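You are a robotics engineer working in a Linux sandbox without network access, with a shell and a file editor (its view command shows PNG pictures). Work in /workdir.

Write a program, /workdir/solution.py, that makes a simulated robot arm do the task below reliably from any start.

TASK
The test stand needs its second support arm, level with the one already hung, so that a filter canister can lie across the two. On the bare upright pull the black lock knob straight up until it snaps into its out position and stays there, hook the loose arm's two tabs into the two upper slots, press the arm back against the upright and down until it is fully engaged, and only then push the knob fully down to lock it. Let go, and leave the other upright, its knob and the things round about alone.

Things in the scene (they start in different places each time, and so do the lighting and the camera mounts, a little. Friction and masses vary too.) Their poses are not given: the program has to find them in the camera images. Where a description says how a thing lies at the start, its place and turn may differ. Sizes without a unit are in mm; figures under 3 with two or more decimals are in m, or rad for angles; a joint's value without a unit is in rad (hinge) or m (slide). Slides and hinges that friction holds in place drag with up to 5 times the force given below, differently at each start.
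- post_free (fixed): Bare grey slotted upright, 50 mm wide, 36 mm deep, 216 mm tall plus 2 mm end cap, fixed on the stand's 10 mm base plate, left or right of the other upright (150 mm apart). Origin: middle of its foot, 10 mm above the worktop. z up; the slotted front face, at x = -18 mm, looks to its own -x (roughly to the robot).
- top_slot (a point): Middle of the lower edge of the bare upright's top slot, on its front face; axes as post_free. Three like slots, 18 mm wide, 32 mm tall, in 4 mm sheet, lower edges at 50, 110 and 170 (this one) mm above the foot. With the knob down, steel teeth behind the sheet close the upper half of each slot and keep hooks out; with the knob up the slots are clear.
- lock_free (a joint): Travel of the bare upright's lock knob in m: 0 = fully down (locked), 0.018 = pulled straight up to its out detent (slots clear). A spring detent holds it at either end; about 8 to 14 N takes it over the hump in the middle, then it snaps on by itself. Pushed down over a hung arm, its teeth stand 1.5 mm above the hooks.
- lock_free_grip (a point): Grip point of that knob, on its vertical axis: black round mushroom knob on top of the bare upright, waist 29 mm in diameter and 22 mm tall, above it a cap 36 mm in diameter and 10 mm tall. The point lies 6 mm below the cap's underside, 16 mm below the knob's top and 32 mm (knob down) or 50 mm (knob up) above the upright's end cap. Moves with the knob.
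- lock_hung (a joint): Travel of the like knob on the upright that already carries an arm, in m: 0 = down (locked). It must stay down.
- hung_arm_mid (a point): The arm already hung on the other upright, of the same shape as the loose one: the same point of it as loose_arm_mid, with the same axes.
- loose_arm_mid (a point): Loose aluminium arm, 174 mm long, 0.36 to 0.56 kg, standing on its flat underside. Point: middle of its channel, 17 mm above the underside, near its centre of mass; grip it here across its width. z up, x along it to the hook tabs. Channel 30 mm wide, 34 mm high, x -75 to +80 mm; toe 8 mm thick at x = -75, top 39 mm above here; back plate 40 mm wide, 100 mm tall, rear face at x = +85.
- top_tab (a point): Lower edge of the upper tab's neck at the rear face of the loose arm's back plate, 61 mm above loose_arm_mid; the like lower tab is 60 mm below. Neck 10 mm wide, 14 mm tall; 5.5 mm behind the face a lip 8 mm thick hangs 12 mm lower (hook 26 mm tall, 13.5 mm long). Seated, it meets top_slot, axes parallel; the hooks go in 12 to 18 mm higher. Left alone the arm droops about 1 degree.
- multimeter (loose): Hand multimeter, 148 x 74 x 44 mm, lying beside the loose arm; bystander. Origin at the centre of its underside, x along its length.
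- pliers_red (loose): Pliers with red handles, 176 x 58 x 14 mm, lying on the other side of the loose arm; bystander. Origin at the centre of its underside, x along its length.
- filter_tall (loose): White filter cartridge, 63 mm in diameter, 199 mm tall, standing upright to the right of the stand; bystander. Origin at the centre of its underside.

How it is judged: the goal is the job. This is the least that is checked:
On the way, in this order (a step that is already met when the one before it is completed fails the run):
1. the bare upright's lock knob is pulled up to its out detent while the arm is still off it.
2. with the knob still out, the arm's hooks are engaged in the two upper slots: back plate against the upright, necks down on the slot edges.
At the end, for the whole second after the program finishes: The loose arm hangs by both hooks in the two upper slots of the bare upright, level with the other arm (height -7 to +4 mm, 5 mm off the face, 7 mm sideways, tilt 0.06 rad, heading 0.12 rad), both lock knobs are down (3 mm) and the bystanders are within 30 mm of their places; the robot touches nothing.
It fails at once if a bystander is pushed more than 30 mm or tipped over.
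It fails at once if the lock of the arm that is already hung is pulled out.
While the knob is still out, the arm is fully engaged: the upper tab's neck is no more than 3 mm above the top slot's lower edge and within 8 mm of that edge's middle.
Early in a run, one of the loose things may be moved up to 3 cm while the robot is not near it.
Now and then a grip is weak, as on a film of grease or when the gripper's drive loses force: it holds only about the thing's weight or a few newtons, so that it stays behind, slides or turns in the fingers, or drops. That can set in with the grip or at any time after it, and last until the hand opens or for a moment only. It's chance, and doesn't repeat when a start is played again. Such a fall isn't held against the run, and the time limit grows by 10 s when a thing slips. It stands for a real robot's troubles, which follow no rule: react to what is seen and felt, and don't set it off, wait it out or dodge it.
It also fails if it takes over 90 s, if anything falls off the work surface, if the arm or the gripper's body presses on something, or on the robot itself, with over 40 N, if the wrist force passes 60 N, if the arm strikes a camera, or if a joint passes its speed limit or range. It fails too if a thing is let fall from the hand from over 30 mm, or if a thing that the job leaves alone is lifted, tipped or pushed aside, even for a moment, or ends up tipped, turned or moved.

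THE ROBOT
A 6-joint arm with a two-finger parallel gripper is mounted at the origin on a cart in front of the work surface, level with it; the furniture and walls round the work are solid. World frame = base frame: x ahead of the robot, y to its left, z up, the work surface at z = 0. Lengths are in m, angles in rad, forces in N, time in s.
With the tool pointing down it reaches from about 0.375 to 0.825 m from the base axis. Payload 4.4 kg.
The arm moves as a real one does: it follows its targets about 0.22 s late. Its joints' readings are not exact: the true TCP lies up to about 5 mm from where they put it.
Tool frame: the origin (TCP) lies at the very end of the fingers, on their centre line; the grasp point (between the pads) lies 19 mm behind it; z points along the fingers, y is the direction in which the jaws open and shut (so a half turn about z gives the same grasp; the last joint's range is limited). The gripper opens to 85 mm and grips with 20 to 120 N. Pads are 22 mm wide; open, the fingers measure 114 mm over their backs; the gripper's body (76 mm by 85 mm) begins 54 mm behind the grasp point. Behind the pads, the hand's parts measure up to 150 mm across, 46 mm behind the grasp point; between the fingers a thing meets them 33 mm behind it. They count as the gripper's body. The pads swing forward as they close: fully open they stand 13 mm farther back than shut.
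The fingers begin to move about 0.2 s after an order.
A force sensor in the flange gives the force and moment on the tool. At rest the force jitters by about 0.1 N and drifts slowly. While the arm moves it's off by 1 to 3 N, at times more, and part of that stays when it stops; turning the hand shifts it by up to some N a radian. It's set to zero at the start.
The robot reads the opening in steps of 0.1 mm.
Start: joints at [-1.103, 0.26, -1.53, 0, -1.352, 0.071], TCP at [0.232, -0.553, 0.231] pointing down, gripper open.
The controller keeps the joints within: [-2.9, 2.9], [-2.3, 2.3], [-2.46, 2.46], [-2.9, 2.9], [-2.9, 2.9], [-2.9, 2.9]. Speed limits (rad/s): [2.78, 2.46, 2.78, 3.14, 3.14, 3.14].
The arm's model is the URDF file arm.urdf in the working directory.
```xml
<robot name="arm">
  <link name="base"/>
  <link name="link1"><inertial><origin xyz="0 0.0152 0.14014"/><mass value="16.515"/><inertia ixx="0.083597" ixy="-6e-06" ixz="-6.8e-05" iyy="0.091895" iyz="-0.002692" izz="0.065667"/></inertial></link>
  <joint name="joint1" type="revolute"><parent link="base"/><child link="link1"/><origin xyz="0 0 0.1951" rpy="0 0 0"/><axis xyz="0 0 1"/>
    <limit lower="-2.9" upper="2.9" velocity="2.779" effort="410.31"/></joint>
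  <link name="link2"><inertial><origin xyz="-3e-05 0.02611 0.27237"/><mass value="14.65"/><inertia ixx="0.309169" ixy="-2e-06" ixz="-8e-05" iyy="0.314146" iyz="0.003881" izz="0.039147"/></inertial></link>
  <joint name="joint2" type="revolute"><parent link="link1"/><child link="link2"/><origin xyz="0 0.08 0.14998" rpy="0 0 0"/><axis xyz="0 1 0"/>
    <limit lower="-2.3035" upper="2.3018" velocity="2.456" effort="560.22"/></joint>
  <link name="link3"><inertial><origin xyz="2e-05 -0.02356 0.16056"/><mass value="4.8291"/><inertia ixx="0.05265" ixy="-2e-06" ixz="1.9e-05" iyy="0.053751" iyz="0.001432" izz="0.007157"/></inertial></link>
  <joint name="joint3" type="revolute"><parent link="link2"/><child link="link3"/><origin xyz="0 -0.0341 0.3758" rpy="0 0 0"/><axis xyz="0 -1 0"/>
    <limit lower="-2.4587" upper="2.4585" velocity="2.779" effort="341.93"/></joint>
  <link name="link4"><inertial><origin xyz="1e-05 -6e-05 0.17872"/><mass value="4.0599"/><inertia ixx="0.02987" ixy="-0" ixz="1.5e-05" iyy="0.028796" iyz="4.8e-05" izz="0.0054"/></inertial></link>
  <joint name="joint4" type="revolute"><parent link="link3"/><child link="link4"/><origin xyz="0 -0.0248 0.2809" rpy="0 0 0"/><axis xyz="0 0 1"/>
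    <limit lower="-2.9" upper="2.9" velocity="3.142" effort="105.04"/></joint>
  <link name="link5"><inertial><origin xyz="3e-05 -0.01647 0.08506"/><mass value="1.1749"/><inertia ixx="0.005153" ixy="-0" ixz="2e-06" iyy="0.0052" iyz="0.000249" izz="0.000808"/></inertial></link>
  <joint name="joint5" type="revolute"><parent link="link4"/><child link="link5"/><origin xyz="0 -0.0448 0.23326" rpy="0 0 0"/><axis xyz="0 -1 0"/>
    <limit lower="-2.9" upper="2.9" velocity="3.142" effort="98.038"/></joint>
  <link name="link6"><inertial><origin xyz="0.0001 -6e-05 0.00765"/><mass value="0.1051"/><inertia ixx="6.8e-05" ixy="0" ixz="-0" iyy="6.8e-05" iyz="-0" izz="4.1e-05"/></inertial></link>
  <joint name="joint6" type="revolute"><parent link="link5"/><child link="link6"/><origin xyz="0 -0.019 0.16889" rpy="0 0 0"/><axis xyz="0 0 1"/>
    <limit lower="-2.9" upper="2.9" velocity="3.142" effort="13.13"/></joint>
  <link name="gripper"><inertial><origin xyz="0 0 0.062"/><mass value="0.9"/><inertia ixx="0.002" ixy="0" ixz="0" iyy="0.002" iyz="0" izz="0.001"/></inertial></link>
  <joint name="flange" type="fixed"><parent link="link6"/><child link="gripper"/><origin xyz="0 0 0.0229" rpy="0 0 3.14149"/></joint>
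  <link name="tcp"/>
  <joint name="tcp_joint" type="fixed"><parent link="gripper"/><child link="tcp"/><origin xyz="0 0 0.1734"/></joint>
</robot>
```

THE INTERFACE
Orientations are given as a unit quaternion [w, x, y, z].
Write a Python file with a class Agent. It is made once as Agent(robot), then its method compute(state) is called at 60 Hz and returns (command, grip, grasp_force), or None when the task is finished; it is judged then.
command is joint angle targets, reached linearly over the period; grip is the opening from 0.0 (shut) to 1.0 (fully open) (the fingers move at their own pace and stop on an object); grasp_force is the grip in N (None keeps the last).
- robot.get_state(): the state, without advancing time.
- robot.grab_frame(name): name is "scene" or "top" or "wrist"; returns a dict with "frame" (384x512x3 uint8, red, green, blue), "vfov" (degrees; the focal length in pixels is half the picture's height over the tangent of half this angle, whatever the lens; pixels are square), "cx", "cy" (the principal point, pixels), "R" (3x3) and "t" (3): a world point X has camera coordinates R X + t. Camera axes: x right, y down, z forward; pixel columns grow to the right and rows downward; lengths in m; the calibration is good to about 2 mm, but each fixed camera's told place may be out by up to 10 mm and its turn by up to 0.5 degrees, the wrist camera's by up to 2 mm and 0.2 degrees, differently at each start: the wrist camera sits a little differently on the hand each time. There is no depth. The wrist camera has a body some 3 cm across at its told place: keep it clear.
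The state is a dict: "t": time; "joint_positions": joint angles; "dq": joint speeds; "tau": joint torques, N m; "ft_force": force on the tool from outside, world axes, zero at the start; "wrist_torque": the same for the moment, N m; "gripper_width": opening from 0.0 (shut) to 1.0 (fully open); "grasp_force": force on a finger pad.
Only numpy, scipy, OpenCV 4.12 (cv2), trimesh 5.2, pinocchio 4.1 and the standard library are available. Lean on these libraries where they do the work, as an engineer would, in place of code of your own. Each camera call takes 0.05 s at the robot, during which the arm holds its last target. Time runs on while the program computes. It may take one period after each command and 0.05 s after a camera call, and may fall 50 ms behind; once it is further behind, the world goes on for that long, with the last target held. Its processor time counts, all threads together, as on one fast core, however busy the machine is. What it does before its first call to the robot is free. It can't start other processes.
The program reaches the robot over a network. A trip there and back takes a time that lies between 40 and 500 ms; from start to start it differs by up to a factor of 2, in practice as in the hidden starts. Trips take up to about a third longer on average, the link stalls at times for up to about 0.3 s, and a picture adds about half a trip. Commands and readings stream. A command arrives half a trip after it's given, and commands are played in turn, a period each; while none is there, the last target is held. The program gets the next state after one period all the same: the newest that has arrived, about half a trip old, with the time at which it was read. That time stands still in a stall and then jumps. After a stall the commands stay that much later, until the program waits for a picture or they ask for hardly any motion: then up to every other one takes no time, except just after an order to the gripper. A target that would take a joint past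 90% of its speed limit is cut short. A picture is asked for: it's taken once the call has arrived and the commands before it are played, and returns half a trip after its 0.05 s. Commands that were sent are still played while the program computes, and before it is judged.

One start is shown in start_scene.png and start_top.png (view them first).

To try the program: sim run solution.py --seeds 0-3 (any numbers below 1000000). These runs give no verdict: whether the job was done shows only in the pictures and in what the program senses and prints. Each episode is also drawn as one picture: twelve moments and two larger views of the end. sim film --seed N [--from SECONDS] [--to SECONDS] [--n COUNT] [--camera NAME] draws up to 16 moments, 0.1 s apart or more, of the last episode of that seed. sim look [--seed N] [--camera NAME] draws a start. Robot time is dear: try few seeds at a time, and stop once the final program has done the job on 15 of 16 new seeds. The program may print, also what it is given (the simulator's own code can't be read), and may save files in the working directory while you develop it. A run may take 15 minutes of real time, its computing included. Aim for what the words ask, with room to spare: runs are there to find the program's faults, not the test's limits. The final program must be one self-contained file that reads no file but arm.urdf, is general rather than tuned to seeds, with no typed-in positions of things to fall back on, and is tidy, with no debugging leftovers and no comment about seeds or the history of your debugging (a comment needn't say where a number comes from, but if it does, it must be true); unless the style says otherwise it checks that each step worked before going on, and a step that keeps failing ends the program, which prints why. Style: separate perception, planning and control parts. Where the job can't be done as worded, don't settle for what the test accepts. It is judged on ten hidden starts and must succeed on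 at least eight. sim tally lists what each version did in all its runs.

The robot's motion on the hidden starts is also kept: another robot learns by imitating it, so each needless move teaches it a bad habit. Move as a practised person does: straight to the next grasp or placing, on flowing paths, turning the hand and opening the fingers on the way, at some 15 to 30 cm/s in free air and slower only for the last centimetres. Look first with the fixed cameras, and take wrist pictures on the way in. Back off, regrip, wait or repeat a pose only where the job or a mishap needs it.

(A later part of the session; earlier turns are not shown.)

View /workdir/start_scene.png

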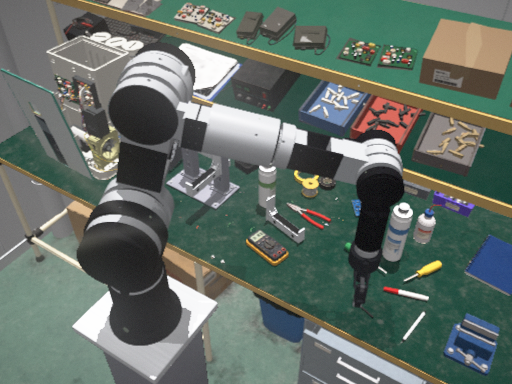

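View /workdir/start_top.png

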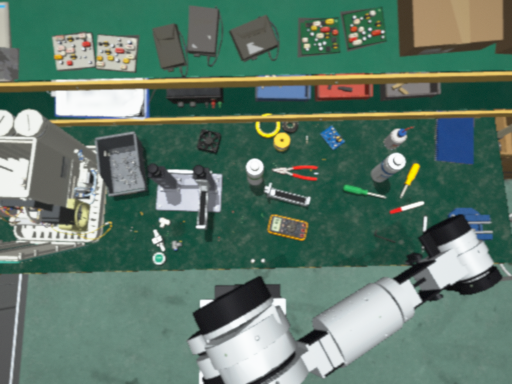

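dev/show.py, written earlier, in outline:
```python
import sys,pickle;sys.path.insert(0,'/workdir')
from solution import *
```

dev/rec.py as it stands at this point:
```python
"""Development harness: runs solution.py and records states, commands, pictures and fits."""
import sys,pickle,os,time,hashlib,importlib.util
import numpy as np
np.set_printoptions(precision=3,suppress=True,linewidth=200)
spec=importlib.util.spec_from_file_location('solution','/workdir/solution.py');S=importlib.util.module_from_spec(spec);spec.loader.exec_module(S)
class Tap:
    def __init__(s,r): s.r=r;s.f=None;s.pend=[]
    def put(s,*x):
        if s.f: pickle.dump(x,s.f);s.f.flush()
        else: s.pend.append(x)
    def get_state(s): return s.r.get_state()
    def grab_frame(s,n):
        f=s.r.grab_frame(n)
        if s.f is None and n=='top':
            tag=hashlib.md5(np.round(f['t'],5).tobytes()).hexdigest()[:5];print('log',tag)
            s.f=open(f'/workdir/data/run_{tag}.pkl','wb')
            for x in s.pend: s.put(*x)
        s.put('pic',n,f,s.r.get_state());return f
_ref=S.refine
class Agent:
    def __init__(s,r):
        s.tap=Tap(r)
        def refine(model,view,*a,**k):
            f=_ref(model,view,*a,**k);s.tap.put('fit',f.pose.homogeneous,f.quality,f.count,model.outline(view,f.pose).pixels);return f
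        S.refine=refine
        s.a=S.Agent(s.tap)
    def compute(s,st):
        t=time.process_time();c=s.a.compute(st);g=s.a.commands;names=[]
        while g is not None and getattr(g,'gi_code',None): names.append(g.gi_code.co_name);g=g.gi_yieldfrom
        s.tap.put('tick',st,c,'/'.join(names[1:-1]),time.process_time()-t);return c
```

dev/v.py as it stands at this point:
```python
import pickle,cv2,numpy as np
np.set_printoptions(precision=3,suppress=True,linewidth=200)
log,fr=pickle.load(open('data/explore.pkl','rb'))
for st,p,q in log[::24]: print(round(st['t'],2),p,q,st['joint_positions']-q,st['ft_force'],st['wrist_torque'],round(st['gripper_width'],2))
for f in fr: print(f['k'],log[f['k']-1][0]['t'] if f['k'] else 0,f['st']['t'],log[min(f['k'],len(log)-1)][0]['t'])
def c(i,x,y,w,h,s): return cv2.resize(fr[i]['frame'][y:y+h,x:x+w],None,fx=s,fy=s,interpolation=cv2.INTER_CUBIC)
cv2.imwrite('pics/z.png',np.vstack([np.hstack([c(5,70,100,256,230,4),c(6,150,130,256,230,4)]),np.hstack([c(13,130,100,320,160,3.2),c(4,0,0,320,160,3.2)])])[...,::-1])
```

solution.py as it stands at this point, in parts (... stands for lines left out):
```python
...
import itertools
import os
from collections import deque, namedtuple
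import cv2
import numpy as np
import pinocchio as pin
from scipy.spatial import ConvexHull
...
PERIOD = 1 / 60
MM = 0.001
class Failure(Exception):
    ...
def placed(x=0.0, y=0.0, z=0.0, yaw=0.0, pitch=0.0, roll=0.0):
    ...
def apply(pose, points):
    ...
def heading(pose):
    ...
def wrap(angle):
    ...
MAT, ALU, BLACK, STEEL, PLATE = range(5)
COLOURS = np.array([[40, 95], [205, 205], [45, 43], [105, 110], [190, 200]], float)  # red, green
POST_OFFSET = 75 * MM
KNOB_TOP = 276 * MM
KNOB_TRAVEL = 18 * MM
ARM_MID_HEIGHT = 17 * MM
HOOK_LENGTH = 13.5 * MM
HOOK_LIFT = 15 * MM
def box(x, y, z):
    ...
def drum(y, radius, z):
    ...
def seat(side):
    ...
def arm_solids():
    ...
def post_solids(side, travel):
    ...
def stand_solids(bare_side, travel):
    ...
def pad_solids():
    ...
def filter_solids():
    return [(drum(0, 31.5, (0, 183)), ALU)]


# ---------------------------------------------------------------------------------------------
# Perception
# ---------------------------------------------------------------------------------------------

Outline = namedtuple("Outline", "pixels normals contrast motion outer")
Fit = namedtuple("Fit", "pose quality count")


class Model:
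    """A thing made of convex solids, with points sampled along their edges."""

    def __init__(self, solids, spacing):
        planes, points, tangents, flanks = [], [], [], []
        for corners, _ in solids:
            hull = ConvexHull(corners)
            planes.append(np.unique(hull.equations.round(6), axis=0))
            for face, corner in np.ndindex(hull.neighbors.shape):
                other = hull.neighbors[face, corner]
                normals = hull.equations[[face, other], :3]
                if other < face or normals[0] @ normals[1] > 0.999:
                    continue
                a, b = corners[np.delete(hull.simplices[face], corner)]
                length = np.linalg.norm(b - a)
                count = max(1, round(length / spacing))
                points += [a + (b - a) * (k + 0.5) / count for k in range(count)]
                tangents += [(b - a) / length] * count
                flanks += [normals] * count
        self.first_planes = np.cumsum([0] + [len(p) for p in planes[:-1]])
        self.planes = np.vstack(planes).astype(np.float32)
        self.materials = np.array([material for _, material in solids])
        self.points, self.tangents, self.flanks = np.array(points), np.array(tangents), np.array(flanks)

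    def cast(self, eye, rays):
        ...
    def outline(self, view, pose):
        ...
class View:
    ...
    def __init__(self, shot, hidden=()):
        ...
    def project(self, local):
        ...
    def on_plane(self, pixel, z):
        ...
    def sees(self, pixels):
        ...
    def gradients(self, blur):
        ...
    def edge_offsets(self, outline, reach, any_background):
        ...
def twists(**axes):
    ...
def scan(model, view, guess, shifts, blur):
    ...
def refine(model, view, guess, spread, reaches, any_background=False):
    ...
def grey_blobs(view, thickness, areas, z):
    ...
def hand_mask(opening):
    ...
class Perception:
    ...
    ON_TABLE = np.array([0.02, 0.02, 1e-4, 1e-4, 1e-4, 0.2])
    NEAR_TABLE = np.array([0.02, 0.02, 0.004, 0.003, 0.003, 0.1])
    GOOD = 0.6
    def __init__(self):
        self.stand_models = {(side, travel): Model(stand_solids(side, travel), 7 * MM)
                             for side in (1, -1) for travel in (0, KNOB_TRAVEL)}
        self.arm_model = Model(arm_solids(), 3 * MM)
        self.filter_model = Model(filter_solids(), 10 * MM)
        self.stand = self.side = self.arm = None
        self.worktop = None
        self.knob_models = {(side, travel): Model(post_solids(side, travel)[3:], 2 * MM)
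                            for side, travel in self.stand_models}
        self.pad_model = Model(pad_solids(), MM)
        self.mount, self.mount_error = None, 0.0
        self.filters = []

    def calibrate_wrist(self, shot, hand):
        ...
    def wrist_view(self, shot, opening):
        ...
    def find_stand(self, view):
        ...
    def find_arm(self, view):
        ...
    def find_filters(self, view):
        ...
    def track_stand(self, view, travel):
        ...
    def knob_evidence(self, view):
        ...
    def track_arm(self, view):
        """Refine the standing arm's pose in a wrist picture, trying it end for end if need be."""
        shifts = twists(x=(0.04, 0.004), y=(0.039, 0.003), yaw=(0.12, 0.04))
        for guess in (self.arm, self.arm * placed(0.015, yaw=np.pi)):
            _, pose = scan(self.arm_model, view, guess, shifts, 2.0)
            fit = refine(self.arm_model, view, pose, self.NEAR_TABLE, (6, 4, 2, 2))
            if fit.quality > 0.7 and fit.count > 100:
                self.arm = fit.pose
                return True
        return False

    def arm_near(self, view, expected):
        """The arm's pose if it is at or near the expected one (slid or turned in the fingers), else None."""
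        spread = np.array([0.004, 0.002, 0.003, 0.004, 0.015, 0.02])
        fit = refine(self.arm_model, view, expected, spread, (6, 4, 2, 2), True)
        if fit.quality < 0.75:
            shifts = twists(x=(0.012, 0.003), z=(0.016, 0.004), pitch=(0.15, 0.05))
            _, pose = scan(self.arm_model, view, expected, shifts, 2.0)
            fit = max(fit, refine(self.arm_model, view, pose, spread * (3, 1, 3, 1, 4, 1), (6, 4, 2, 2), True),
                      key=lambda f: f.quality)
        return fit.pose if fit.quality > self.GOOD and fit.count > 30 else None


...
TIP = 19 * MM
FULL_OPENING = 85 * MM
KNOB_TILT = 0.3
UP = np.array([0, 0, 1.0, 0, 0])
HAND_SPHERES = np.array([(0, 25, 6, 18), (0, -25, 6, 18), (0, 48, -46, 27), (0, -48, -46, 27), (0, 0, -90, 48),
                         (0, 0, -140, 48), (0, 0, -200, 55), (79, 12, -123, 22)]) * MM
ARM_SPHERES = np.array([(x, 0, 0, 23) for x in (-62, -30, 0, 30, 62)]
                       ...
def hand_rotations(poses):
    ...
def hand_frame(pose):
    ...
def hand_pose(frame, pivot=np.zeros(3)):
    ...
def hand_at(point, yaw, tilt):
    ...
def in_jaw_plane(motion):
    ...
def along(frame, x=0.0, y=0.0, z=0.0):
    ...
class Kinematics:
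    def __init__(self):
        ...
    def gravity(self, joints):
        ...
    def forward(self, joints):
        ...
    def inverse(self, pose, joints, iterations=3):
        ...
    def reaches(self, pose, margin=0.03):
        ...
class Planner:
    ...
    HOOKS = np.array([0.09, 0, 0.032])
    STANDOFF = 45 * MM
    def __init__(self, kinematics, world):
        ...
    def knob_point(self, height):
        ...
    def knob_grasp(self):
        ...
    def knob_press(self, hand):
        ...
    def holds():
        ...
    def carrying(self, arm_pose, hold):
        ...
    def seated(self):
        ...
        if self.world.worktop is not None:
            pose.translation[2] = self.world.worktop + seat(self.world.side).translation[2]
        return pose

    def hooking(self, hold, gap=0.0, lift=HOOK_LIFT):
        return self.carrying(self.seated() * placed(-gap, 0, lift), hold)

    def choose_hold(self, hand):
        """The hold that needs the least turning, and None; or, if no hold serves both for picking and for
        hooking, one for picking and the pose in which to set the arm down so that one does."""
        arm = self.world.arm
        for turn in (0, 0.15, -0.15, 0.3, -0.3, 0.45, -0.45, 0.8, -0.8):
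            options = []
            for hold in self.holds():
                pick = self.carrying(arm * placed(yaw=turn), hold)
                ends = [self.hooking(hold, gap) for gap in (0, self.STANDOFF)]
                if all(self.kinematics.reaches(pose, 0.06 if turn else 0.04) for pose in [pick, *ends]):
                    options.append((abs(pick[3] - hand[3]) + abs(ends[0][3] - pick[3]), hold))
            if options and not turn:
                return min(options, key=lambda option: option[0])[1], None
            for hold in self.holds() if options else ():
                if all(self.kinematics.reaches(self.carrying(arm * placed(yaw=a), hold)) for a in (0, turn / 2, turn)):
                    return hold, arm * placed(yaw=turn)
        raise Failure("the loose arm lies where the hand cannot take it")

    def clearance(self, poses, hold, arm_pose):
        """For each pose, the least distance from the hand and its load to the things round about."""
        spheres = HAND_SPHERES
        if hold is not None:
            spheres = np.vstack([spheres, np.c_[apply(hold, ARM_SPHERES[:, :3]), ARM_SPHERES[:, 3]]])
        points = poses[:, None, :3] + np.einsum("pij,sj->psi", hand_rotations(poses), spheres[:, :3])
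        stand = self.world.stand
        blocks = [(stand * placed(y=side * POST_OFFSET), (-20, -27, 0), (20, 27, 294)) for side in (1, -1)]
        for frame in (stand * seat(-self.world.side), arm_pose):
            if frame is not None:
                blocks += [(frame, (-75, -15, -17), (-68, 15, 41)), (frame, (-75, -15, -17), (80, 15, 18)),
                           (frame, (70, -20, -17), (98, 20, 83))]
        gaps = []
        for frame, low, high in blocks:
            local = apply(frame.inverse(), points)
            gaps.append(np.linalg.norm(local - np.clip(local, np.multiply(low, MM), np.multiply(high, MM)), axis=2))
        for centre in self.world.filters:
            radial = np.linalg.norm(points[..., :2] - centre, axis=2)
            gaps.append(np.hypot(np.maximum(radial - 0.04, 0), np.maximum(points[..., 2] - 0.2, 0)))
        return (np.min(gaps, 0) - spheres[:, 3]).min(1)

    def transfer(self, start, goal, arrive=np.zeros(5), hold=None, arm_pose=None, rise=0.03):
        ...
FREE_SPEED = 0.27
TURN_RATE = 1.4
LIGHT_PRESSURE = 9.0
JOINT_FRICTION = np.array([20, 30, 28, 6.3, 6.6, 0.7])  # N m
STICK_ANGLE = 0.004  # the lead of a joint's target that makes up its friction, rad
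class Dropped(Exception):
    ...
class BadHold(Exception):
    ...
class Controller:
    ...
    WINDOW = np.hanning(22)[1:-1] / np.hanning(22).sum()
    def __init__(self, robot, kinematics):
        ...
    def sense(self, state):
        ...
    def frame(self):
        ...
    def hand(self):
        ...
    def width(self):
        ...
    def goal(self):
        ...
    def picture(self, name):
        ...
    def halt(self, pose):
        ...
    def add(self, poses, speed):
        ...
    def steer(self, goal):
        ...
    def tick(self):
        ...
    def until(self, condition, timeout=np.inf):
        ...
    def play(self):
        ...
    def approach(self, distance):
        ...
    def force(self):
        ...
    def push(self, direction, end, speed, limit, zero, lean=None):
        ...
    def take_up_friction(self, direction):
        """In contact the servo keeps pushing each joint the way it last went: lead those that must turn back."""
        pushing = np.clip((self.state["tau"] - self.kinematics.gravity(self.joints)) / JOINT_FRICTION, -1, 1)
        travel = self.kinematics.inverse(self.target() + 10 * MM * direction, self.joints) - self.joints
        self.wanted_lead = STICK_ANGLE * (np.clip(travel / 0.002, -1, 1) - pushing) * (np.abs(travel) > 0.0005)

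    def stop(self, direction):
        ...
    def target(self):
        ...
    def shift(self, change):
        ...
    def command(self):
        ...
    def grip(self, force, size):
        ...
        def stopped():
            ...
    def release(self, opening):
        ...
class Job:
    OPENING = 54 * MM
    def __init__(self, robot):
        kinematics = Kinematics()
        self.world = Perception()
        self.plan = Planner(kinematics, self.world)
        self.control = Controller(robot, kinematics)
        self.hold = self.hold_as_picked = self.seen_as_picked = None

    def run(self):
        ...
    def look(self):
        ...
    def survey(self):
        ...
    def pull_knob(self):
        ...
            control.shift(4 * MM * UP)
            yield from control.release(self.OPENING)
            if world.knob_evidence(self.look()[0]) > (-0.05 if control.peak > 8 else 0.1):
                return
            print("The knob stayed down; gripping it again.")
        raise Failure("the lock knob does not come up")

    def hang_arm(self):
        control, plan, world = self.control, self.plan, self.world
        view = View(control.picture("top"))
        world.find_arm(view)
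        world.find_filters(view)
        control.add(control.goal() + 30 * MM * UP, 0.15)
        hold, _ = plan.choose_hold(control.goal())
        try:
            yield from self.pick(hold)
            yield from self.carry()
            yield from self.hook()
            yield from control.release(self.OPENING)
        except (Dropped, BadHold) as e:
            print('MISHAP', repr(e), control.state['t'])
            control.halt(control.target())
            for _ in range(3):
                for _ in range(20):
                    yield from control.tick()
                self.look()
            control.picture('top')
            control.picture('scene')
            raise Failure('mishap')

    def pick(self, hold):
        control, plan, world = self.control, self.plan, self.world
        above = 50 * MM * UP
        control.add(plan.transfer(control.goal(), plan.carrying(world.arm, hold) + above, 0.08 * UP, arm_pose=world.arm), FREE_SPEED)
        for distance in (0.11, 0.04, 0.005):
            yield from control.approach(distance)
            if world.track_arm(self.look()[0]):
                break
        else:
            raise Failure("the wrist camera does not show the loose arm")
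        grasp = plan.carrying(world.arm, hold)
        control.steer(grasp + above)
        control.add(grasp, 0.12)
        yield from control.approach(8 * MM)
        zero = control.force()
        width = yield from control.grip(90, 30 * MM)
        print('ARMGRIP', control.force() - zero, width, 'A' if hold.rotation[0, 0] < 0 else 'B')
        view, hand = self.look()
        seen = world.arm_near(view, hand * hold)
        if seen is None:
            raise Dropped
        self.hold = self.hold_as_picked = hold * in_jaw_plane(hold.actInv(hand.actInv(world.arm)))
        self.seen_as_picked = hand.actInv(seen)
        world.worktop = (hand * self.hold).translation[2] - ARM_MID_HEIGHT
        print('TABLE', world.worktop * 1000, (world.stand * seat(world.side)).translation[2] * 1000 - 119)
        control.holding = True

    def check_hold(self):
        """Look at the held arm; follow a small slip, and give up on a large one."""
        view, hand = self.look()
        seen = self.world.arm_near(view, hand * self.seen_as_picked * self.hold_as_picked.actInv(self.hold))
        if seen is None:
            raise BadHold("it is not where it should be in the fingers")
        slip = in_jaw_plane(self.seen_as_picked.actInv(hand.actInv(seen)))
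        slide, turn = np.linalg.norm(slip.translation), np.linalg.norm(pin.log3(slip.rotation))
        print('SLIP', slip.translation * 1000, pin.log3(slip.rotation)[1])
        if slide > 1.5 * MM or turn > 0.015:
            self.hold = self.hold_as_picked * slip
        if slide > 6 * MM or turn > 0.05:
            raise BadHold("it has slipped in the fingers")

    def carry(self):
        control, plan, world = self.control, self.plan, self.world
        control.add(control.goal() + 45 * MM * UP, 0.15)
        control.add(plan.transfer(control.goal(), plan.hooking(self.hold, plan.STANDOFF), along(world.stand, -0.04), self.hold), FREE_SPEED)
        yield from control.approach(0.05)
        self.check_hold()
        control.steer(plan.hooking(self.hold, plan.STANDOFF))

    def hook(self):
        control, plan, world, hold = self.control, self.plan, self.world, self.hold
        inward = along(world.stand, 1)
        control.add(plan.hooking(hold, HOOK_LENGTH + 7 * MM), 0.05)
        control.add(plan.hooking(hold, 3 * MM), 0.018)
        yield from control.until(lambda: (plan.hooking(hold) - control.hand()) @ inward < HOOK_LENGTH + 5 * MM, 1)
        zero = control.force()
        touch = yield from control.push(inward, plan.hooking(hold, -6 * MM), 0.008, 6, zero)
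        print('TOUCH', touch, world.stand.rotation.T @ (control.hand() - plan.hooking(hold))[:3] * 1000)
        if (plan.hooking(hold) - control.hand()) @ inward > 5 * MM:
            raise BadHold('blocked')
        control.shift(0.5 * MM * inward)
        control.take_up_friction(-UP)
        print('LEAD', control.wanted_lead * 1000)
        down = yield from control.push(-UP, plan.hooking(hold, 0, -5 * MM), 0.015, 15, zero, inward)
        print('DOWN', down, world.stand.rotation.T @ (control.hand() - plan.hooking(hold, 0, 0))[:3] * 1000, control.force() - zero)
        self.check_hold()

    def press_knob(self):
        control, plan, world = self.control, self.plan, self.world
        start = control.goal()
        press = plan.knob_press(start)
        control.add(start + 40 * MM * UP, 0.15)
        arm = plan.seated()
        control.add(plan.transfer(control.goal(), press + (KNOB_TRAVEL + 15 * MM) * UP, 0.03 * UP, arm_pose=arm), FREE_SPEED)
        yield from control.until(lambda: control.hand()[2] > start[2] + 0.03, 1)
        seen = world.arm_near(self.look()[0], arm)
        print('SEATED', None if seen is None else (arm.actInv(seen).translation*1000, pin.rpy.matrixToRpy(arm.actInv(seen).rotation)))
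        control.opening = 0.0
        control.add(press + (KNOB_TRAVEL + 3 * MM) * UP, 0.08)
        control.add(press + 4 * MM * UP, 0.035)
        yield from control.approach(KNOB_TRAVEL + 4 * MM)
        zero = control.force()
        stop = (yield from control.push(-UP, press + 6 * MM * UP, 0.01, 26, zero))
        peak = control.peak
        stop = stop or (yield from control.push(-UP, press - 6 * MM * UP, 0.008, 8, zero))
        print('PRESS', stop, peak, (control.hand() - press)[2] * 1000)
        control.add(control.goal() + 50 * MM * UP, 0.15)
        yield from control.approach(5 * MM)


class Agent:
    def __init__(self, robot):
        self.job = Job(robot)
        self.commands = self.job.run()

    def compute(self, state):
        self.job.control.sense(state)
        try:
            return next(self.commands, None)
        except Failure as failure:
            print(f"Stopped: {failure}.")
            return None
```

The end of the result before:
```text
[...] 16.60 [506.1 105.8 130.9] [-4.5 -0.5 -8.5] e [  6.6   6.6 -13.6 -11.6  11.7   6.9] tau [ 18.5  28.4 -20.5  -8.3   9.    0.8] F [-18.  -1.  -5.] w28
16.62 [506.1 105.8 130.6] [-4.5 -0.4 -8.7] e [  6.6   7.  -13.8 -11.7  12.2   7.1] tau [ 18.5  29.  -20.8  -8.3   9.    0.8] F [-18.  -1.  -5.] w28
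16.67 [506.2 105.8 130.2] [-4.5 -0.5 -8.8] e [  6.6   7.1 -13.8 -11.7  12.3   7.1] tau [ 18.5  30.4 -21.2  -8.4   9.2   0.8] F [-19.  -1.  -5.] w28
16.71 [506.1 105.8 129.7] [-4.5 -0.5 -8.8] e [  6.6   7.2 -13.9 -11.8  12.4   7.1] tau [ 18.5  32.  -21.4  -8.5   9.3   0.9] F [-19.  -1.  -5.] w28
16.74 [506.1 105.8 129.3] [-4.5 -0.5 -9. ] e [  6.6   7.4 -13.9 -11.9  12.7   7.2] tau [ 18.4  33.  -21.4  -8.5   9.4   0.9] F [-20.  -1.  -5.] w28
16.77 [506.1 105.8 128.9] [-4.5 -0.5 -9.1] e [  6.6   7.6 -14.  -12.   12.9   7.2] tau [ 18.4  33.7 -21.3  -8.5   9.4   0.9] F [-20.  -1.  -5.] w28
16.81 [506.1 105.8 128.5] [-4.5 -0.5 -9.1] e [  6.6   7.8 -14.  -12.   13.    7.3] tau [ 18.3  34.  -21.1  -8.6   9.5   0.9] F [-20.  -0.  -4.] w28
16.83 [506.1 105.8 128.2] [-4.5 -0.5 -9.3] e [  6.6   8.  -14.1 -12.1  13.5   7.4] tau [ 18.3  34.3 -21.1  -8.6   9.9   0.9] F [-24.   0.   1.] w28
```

```bash
cd /workdir; python - <<'E'
s=open('solution.py').read()
def rep(a,b):
    global s
    assert s.count(a)==1,(a,s.count(a))
    s=s.replace(a,b)
rep("        travel = self.kinematics.inverse(self.target() + 10 * MM * direction, self.joints) - self.joints\n","        here, there = (self.kinematics.inverse(self.target() + way * direction, self.joints) for way in (0, 10 * MM))\n        travel = there - here\n")
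rep("        down = yield from control.push(-UP, plan.hooking(hold, 0, -5 * MM), 0.015, 15, zero, inward)\n","        control.add(control.goal() - (HOOK_LIFT - 1.5 * MM) * UP, 0.02)\n        down = yield from control.push(-UP, plan.hooking(hold, 0, -5 * MM), 0.005, 11, zero, inward)\n        control.shift(2 * MM * UP)\n")
rep("control.add(press + 4 * MM * UP, 0.035)","control.add(press + 3.5 * MM * UP, 0.035)")
rep("press + 6 * MM * UP, 0.01, 26, zero","press + 6 * MM * UP, 0.006, 26, zero")
rep("press - 6 * MM * UP, 0.008, 8, zero","press - 6 * MM * UP, 0.006, 7, zero")
open('solution.py','w').write(s)
E
cat > dev/knob.py <<'E'
from show import *
import glob
ims=[]
for f in sorted(glob.glob('data/run_*'))[:16]:
    L=load(f[9:14]);P=[e for e in L if e[0]=='pic']
    ims.append(cv2.resize(P[3][2]['frame'][180:350,140:330],None,fx=2.5,fy=2.5))
ims+=[0*ims[0]]*(-len(ims)%4)
cv2.imwrite('pics/z.png',np.vstack([np.hstack(ims[i:i+4]) for i in range(0,len(ims),4)])[...,::-1])
E
sim run dev/rec.py --seeds 0,6;python dev/knob.py
```

View /workdir/pics/z.png

```text
seed 0: ran (23.18 s, 0.28 s of it while the program computed)
  peaks (forces smoothed over 0.04 s; joint_speed as a share of its limit): {'wrist_N': 34.17, 'joint_speed': 0.25}
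  printed:
    PADS [-0.385  0.441 -1.661] 0.5092592592592593
    log 56d72
    KNOBGRIP [-9.436 -6.113 11.698]
    PULL 15.109424936469143
    KNOB 0.30569166 0.19251592
    ARMGRIP [-2.945  5.338 19.642] 0.02863823185011709 B
    TABLE 0.16553030669422264 1.9167080509202776
    SLIP [ 0.238  0.    -0.248] -0.003837237503305904
    TOUCH True [0.382 0.04  0.106]
    LEAD [ 0.     0.    -8.    -7.547  0.     8.   ]
    DOWN True [ 0.366 -0.043 -0.476] [-13.88    2.56    7.633]
    SLIP [ 0.036  0.    -0.136] -0.010767146661357023
    SEATED (array([ 1.324, -0.161, -0.746]), array([ 0.   , -0.012,  0.002]))
    PRESS True 4.924519042989901 -0.09740397825058755
    Done: the arm is hung and locked.
seed 6: ran (26.0 s, 0.23 s of it while the program computed)
  peaks (forces smoothed over 0.04 s; joint_speed as a share of its limit): {'wrist_N': 37.33, 'joint_speed': 0.36}
  printed:
    PADS [ 0.756  0.526 -2.582] 0.6296296296296297
    log c6a9f
    KNOBGRIP [-9.137 -6.945  6.4  ]
    PULL 14.529598582364278
    KNOB 0.7339749 0.09970849
    ARMGRIP [-0.582  4.154 26.519] 0.028776580796252924 A
    TABLE 2.2617183786192188 2.4390718803960567
    SLIP [ 0.013  0.    -1.223] 0.0033377195874964016
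    TOUCH True [ 5.298 -0.002 -0.12 ]
    LEAD [ 0.    0.   -8.   -0.    7.03  0.  ]
    DOWN True [ 5.416 -0.094  0.348] [-8.498  0.552  4.601]
    SLIP [-0.406  0.    -3.242] 0.014385492852812652
    SEATED (array([ 3.92 , -0.291,  0.185]), array([ 0.   , -0.017, -0.001]))
    PRESS True 8.920942928464928 0.8761810030785688
    Done: the arm is hung and locked.
seed 0 drawn, picture: /workdir/pics/film_31_0.png
seed 6 drawn, picture: /workdir/pics/film_31_6.png
2 run
```

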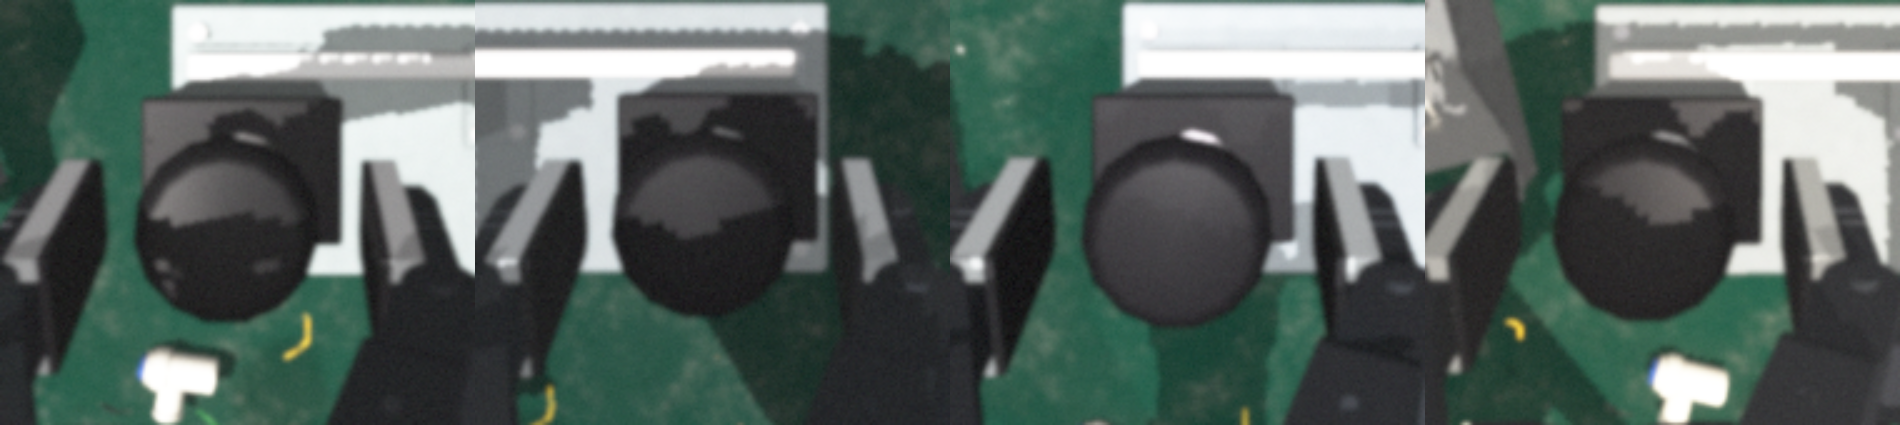

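```bash
cd /workdir; python - <<'E'
s=open('solution.py').read()
def rep(a,b):
    global s
    assert s.count(a)==1,(a,s.count(a))
    s=s.replace(a,b)
rep('''    """A thing made of convex solids, with points sampled along their edges."""

    def __init__(self, solids, spacing):''','''    """A thing made of convex solids, with points sampled along their edges (up to x = `cutoff`)."""

    def __init__(self, solids, spacing, cutoff=np.inf):''')
rep("        self.points, self.tangents, self.flanks = np.array(points), np.array(tangents), np.array(flanks)","        used = np.array(points)[:, 0] < cutoff\n        self.points, self.tangents, self.flanks = (np.array(a)[used] for a in (points, tangents, flanks))")
rep("[3:], 2 * MM)","[3:], MM, -5 * MM)")
rep("    def arm_near(self, view, expected):",'''    def find_fallen_arm(self, view, near):
        """Search a wrist picture round a point for the arm, on its underside or on a flank. Returns its pose or None."""
        coarse = twists(x=(0.16, 0.008), y=(0.16, 0.008))
        matches = []
        for roll, yaw in itertools.product((0, np.pi / 2, -np.pi / 2), np.arange(0, 2 * np.pi, 0.13)):
            guess = placed(*near[:2], ARM_MID_HEIGHT, yaw, 0, roll)
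            shifts = np.float32(np.c_[coarse[:, :3] @ placed(roll=roll).rotation, coarse[:, 3:]])
            matches.append(scan(self.arm_model, view, guess, shifts, 2.5))
        matches.sort(key=lambda match: -match[0])
        spread = np.array([0.01, 0.01, 0.01, 0.05, 0.05, 0.1])
        fit = max((refine(self.arm_model, view, pose, spread, (8, 6, 4, 3, 2, 2), True) for _, pose in matches[:12]),
                  key=lambda f: f.quality * (f.count > 100))
        return fit.pose if fit.quality > 0.68 else None

    def arm_near(self, view, expected):''')
rep('''        shifts = twists(x=(0.04, 0.004), y=(0.039, 0.003), yaw=(0.12, 0.04))
        for guess in (self.arm, self.arm * placed(0.015, yaw=np.pi)):
            _, pose = scan(self.arm_model, view, guess, shifts, 2.0)
            fit = refine(self.arm_model, view, pose, self.NEAR_TABLE, (6, 4, 2, 2))
            if fit.quality > 0.7 and fit.count > 100:''','''        flipped = self.arm * placed(0.015, yaw=np.pi)
        for guess, span in ((self.arm, 0.02), (self.arm, 0.05), (flipped, 0.04)):
            shifts = twists(x=(span, 0.004), y=(span, 0.003), yaw=(4 * span, 0.04))
            _, pose = scan(self.arm_model, view, guess, shifts, 2.0)
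            fit = refine(self.arm_model, view, pose, self.NEAR_TABLE, (6, 4, 2, 2), self.arm_has_fallen)
            if fit.quality > 0.72 and fit.count > 100:''')
rep("        self.worktop = None\n","        self.worktop, self.arm_has_fallen = None, False\n")
a=s.index("    def hang_arm(self):");b=s.index("class Agent:")
s=s[:a]+'''    def hang_arm(self):
        control, plan, world = self.control, self.plan, self.world
        view = View(control.picture("top"))
        world.find_arm(view)
        world.find_filters(view)
        control.add(control.goal() + 30 * MM * UP, 0.15)
        for _ in range(5):
            try:
                turned = yield from self.pick()
                if turned is not None:
                    print("The last joint cannot turn far enough; setting the arm down turned.")
                    yield from self.set_down(turned)
                    continue
                try:
                    yield from self.carry()
                    yield from self.hook()
                except BadHold as trouble:
                    print(f"Setting the arm down to grip it again: {trouble}.", control.state['t'])
                    yield from self.set_down(self.first_place)
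                    continue
                if (yield from self.let_go()):
                    return
                print("The arm did not stay on the upright.")
            except Dropped:
                print("The arm has left the fingers.", control.state['t'])
                control.halt(control.target())
                if (yield from self.let_go()):
                    return
            yield from self.find_fallen_arm()
        raise Failure("the arm could not be hung in five tries")

    def pick(self):
        """Grip the standing arm. Returns None, or the pose it must first be turned to on the worktop."""
        control, plan, world = self.control, self.plan, self.world
        above = 50 * MM * UP
        hold, turned = plan.choose_hold(control.goal())
        for distance in (0.11, 0.04, 0.01, 0.01):
            hover = plan.carrying(world.arm, hold) + above
            if np.abs(hover - control.goal()).max() > MM:
                control.add(plan.transfer(control.goal(), hover, 0.08 * UP, arm_pose=world.arm), FREE_SPEED)
            yield from control.approach(distance)
            if world.track_arm(self.look()[0]):
                hold, turned = plan.choose_hold(hover, hold)
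                grasp = plan.carrying(world.arm, hold)
                if abs(grasp[3] - hover[3]) < 0.3:
                    break
        else:
            raise Failure("the wrist camera does not show the loose arm")
        control.steer(grasp + above)
        control.add(grasp, 0.12)
        yield from control.approach(8 * MM)
        zero = control.force()
        width = yield from control.grip(90, 30 * MM)
        print('ARMGRIP', control.force() - zero, width, 'A' if hold.rotation[0, 0] < 0 else 'B')
        view, hand = self.look()
        seen = world.arm_near(view, hand * hold)
        if seen is None or abs(width - 30 * MM) > 5 * MM:
            raise Dropped
        self.hold = self.hold_as_picked = hold * in_jaw_plane(hold.actInv(hand.actInv(world.arm)))
        self.seen_as_picked = hand.actInv(seen)
        self.first_place = self.first_place or world.arm
        if not world.arm_has_fallen:
            world.worktop = (hand * self.hold).translation[2] - ARM_MID_HEIGHT
        print('TABLE', world.worktop * 1000, (world.stand * seat(world.side)).translation[2] * 1000 - 119)
        control.holding = True
        return turned

    def check_hold(self):
        """Look at the held arm and allow for any slip; return how far its hooks have moved in the hand."""
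        view, hand = self.look()
        seen = self.world.arm_near(view, hand * self.seen_as_picked * self.hold_as_picked.actInv(self.hold))
        if seen is None:
            raise BadHold("it is not where it should be in the fingers")
        slip = in_jaw_plane(self.seen_as_picked.actInv(hand.actInv(seen)))
        slide, turn = np.linalg.norm(slip.translation), np.linalg.norm(pin.log3(slip.rotation))
        print('SLIP', slip.translation * 1000, pin.log3(slip.rotation)[1])
        if slide > 2 * MM or turn > 0.02:
            self.hold = self.hold_as_picked * slip
        return slide, turn

    def aim(self):
        """Check the hold and bend the queued motion to end in line with the slots."""
        slide, turn = self.check_hold()
        if slide > 10 * MM or turn > 0.08 or not self.plan.can_hook(self.hold):
            raise BadHold("it has slipped in the fingers")
        self.control.steer(self.plan.hooking(self.hold, self.plan.STANDOFF))

    def carry(self):
        control, plan, world = self.control, self.plan, self.world
        control.add(control.goal() + 45 * MM * UP, 0.15)
        control.add(plan.transfer(control.goal(), plan.hooking(self.hold, plan.STANDOFF), along(world.stand, -0.04), self.hold), FREE_SPEED)
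        yield from control.approach(0.05)
        self.aim()

    def hook(self):
        """Put the hooks through the slots and press the arm back and down; try a little aside if they are blocked."""
        control, plan, world = self.control, self.plan, self.world
        inward = along(world.stand, 1)

        def gap():
            return (plan.hooking(self.hold) - control.hand()) @ inward

        for y, z in ((0, 0), (0, -3), (0, 3), (3.5, 0), (-3.5, 0)):
            entry = plan.hooking(self.hold) + along(world.stand, 0, y * MM, z * MM)
            control.add(entry - (HOOK_LENGTH + 8 * MM) * inward, 0.05)
            control.add(entry - 3 * MM * inward, 0.018)
            yield from control.until(lambda: gap() < HOOK_LENGTH + 6 * MM, 1)
            zero = control.force()
            if not (yield from control.push(inward, entry + 10 * MM * inward, 0.008, 6, zero)):
                self.check_hold()
            print('TOUCH', gap() * 1000)
            if gap() < HOOK_LENGTH / 2 and (yield from self.press_down(zero)):
                return
            print("The hooks did not engage; backing off.")
            control.add(control.goal() + (entry - control.goal())[2] * UP, 0.02)
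            yield from control.until(lambda: control.hand()[2] > entry[2] - 2 * MM, 1)
            control.add(plan.hooking(self.hold, plan.STANDOFF), 0.06)
            yield from control.approach(10 * MM)
            self.aim()
        raise BadHold("its hooks do not go into the slots")

    def press_down(self, zero):
        """With the back plate on the upright, press the necks onto the slots' edges. Returns whether they got there."""
        control, plan, world = self.control, self.plan, self.world
        inward = along(world.stand, 1)
        seated = plan.hooking(self.hold, lift=0)
        control.shift(0.5 * MM * inward)
        control.take_up_friction(-UP)
        control.add(control.goal() - (control.goal()[2] - seated[2] - 1.5 * MM) * UP, 0.02)
        felt = yield from control.push(-UP, seated - 7 * MM * UP, 0.005, 11, zero, inward)
        control.shift(2 * MM * UP)
        print('DOWN', felt, (control.hand() - seated)[2] * 1000, control.force() - zero)
        slide, _ = self.check_hold()
        error = plan.seated().actInv(control.frame() * self.hold)
        height = (apply(error, plan.HOOKS) - plan.HOOKS)[2]
        print('HEIGHT', height * 1000)
        if abs(height) < 6 * MM and (felt or slide > 3 * MM):
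            return True
        control.wanted_lead = np.zeros(6)
        return False

    def let_go(self):
        """Open the hand and start upwards; return whether the arm is seen hanging on the upright."""
        control, plan = self.control, self.plan
        yield from control.release(self.OPENING)
        start, seated = control.goal(), plan.seated()
        control.add(start + 40 * MM * UP, 0.15)
        if np.linalg.norm(start[:3] - seated.translation) > 0.05:
            return False
        control.add(plan.transfer(control.goal(), plan.knob_press(start) + (KNOB_TRAVEL + 15 * MM) * UP, 0.03 * UP, arm_pose=seated), FREE_SPEED)
        for rise in (0.02, 0.07):
            yield from control.until(lambda: control.hand()[2] > start[2] + rise, 1)
            seen = self.world.arm_near(self.look()[0], seated)
            if seen is not None:
                error = seated.actInv(seen)
                print('SEATED', error.translation * 1000, pin.rpy.matrixToRpy(error.rotation))
                if np.all(np.abs(error.translation) < (9 * MM, 6 * MM, 7 * MM)) and np.linalg.norm(pin.log3(error.rotation)) < 0.09:
                    return True
        control.halt(control.target())
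        return False

    def set_down(self, place):
        """Stand the held arm on the worktop, open the hand and raise it."""
        control, plan, world = self.control, self.plan, self.world
        standing = plan.carrying(placed(*place.translation, heading(place)), self.hold_as_picked)
        sag = ARM_MID_HEIGHT - min(apply(hand_frame(standing) * self.hold, corners)[:, 2].min() for corners, _ in arm_solids())
        low = standing + max(sag - ARM_MID_HEIGHT, 0) * UP
        if np.linalg.norm((standing - control.goal())[:2]) < 0.03:
            control.add(control.goal() + 20 * MM * UP, 0.1)
            control.add(low + 20 * MM * UP, 0.1)
        else:
            control.add(plan.transfer(control.goal(), low + 60 * MM * UP, 0.06 * UP, self.hold), FREE_SPEED)
        control.add(low + 12 * MM * UP, 0.1)
        yield from control.approach(4 * MM)
        control.grip_force = 20
        yield from control.push(-UP, standing - 5 * MM * UP, 0.012, 9, control.force())
        control.shift(2 * MM * UP)
        world.arm, world.arm_has_fallen = placed(*place.translation, heading(place)), False
        yield from control.release(self.OPENING)
        control.add(control.goal() + 110 * MM * UP, 0.2)
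        yield from control.approach(15 * MM)
        if not world.track_arm(self.look()[0]):
            raise Dropped

    def find_fallen_arm(self):
        """Rise above the place where the arm was lost and look for it."""
        control, plan, world = self.control, self.plan, self.world
        lost_at = control.hand()
        if np.linalg.norm(lost_at[:2] - world.arm.translation[:2]) < 0.08:
            control.add(control.goal() + 70 * MM * UP, 0.2)
            yield from control.approach(15 * MM)
            if world.track_arm(self.look()[0]):
                return
        world.arm_has_fallen = True
        for lookout in plan.lookouts(lost_at):
            control.add(plan.transfer(control.goal(), lookout), FREE_SPEED)
            yield from control.approach(10 * MM)
            found = world.find_fallen_arm(self.look()[0], lookout[:3])
            if found is not None:
                if found.rotation[2, 2] < 0.9:
                    raise Failure("the arm has fallen on its side, and the hand cannot stand it up")
                world.arm = found
                return
        raise Failure("the fallen arm is not to be seen")

    def press_knob(self):
        """Push the knob down with the shut fingertips; the hand is already on its way to it."""
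        control, plan = self.control, self.plan
        press = plan.knob_press(control.goal())
        control.opening = 0.0
        for _ in range(2):
            control.add(press + (KNOB_TRAVEL + 3 * MM) * UP, 0.08)
            control.add(press + 3.5 * MM * UP, 0.035)
            yield from control.approach(KNOB_TRAVEL + 6 * MM)
            zero = control.force()
            felt = ((yield from control.push(-UP, press + 7 * MM * UP, 0.006, 26, zero))
                    or (yield from control.push(-UP, press - 8 * MM * UP, 0.006, 7, zero)))
            height = (control.hand() - press)[2]
            print('PRESS', felt, height * 1000)
            control.add(control.goal() + 50 * MM * UP, 0.15)
            yield from control.approach(10 * MM)
            if felt and height < 4.5 * MM:
                return
        raise Failure("the lock knob does not go fully down")


'''+s[b:]
rep("self.hold = self.hold_as_picked = self.seen_as_picked = None","self.hold = self.hold_as_picked = self.seen_as_picked = self.first_place = None")
a=s.index("    def choose_hold(");b=s.index("    def clearance(")
s=s[:a]+'''    def can_hook(self, hold, margin=0.03):
        poses = np.array([self.hooking(hold, lift=0), self.hooking(hold), self.hooking(hold, self.STANDOFF)])
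        return all(self.kinematics.reaches(pose, margin) for pose in poses) and self.clearance(poses, None, None).min() > 5 * MM

    def choose_hold(self, hand, planned=None):
        """The hold that needs the least turning (the planned one if it still serves), and None; or, if no hold serves
        both for picking and for hooking, one for picking and the pose in which to set the arm down so that one does."""
        arm, reaches = self.world.arm, self.kinematics.reaches
        if planned is not None and self.can_hook(planned) and reaches(self.carrying(arm, planned)):
            return planned, None
        holds = self.holds()
        hooking = [hold for hold in holds if self.can_hook(hold, 0.05)]
        options = [(self.carrying(arm, hold), hold) for hold in hooking]
        options = [(abs(pick[3] - hand[3]) + abs(self.hooking(hold)[3] - pick[3]), hold) for pick, hold in options if reaches(pick, 0.05)]
        if options:
            return min(options, key=lambda option: option[0])[1], None
        for turn in (0.15, -0.15, 0.3, -0.3, 0.45, -0.45, 0.8, -0.8, 1.3, -1.3):
            if any(reaches(self.carrying(arm * placed(yaw=turn), hold), 0.1) for hold in hooking):
                for hold in holds:
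                    if all(reaches(self.carrying(arm * placed(yaw=a), hold)) for a in np.linspace(0, turn, 5)):
                        return hold, arm * placed(yaw=turn)
        raise Failure("the loose arm lies where the hand cannot take it")

    def lookouts(self, lost_at):
        """High poses from which to search for a fallen arm: above the place where it was lost, then to either side."""
        bearing, radius = np.arctan2(lost_at[1], lost_at[0]), np.clip(np.hypot(*lost_at[:2]), 0.42, 0.5)
        return [hand_at((radius * np.cos(b), radius * np.sin(b), 0.33), b, 0.2) for b in bearing + np.array([0, 0.4, -0.4])]

'''+s[b:]
open('solution.py','w').write(s)
E
python -c "import solution"; sim run dev/rec.py --seeds 1-4
```

```text
seed 1: ran (25.17 s, 0.3 s of it while the program computed)
  peaks (forces smoothed over 0.04 s; joint_speed as a share of its limit): {'wrist_N': 32.61, 'joint_speed': 0.38}
  printed:
    PADS [-0.09  -1.431 -1.444] 0.5185185185185185
    log f61d8
    KNOBGRIP [-2.98  -8.693  7.94 ]
    PULL 15.102342789268185
    KNOB 0.3753625 0.2062922
    ARMGRIP [-3.66   1.002 12.495] 0.028776580796252924 B
    TABLE -3.6200813687223588 2.028945953610119
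    SLIP [0.082 0.    0.544] -0.0007263068547295529
    TOUCH 7.267381186217282
    The hooks did not engage; backing off.
    SLIP [0.093 0.    0.497] 0.00153399693654588
    TOUCH -0.32148063551568784
    DOWN True -0.7500388256763829 [-12.372  -3.084   7.478]
    SLIP [-0.162  0.    -0.842] 0.001567965508899462
    HEIGHT -1.4068102889560132
    SEATED [1.434 0.683 0.589] [ 0.    -0.021 -0.001]
    PRESS True -0.09273200241116664
    Done: the arm is hung and locked.
seed 2: ran (13.55 s, 0.29 s of it while the program computed)
  peaks (forces smoothed over 0.04 s; joint_speed as a share of its limit): {'wrist_N': 37.28, 'joint_speed': 0.27}
  printed:
    PADS [-0.577  0.265 -1.021] 0.6018518518518519
    log 27082
    KNOBGRIP [-10.068  -6.888   7.297]
    PULL 15.780330301129684
    KNOB 0.8204964 0.06216019
    ARMGRIP [-8.295  5.908 27.045] 0.028776580796252924 B
    TABLE -3.167505513176327 1.4601618122203064
    Stopped: found no clear path for the hand.
seed 3: ran (23.5 s, 0.28 s of it while the program computed)
  peaks (forces smoothed over 0.04 s; joint_speed as a share of its limit): {'wrist_N': 41.43, 'joint_speed': 0.51}
  printed:
    PADS [ 0.882 -0.048 -1.857] 0.5740740740740741
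    log 327c3
    KNOBGRIP [-4.677 -4.019  5.464]
    PULL 16.826495259595955
    KNOB 0.30209956 0.18215698
    ARMGRIP [ 0.602  6.394 30.438] 0.02863823185011709 B
    TABLE 0.94310506396484 2.9886970659816257
    SLIP [ 0.149  0.    -0.475] 0.00035636041077714305
    TOUCH -1.310645050823734
    DOWN True 0.18714849753123652 [-8.226 -0.425  5.088]
    SLIP [ 0.037  0.    -0.5  ] -0.012139010657780093
    HEIGHT -0.619783503568283
    SEATED [ 1.581  0.297 -0.539] [ 0.001 -0.018  0.003]
    PRESS True -1.1451884656407674
    Done: the arm is hung and locked.
seed 4: stopped at 21.14 s: the force at the wrist passed 60 N (21.14 s, 0.34 s of it while the program computed)
  peaks (forces smoothed over 0.04 s; joint_speed as a share of its limit): {'wrist_N': 60.39, 'joint_speed': 0.28}
  printed:
    PADS [ 1.029 -0.077  0.414] 0.5601851851851852
    log 802b9
    KNOBGRIP [ -8.659 -11.15   10.76 ]
    PULL 17.20890141599895
    KNOB 0.3819039 0.07344923
    ARMGRIP [ 1.011  0.197 18.659] 0.028776580796252924 A
    TABLE -2.034800712173362 -0.27886514435256515
    Setting the arm down to grip it again: it is not where it should be in the fingers. 15.4167
seed 1 drawn, picture: /workdir/pics/film_35_1.png
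seed 2 drawn, picture: /workdir/pics/film_35_2.png
seed 3 drawn, picture: /workdir/pics/film_35_3.png
seed 4 drawn, picture: /workdir/pics/film_35_4.png
4 run
```

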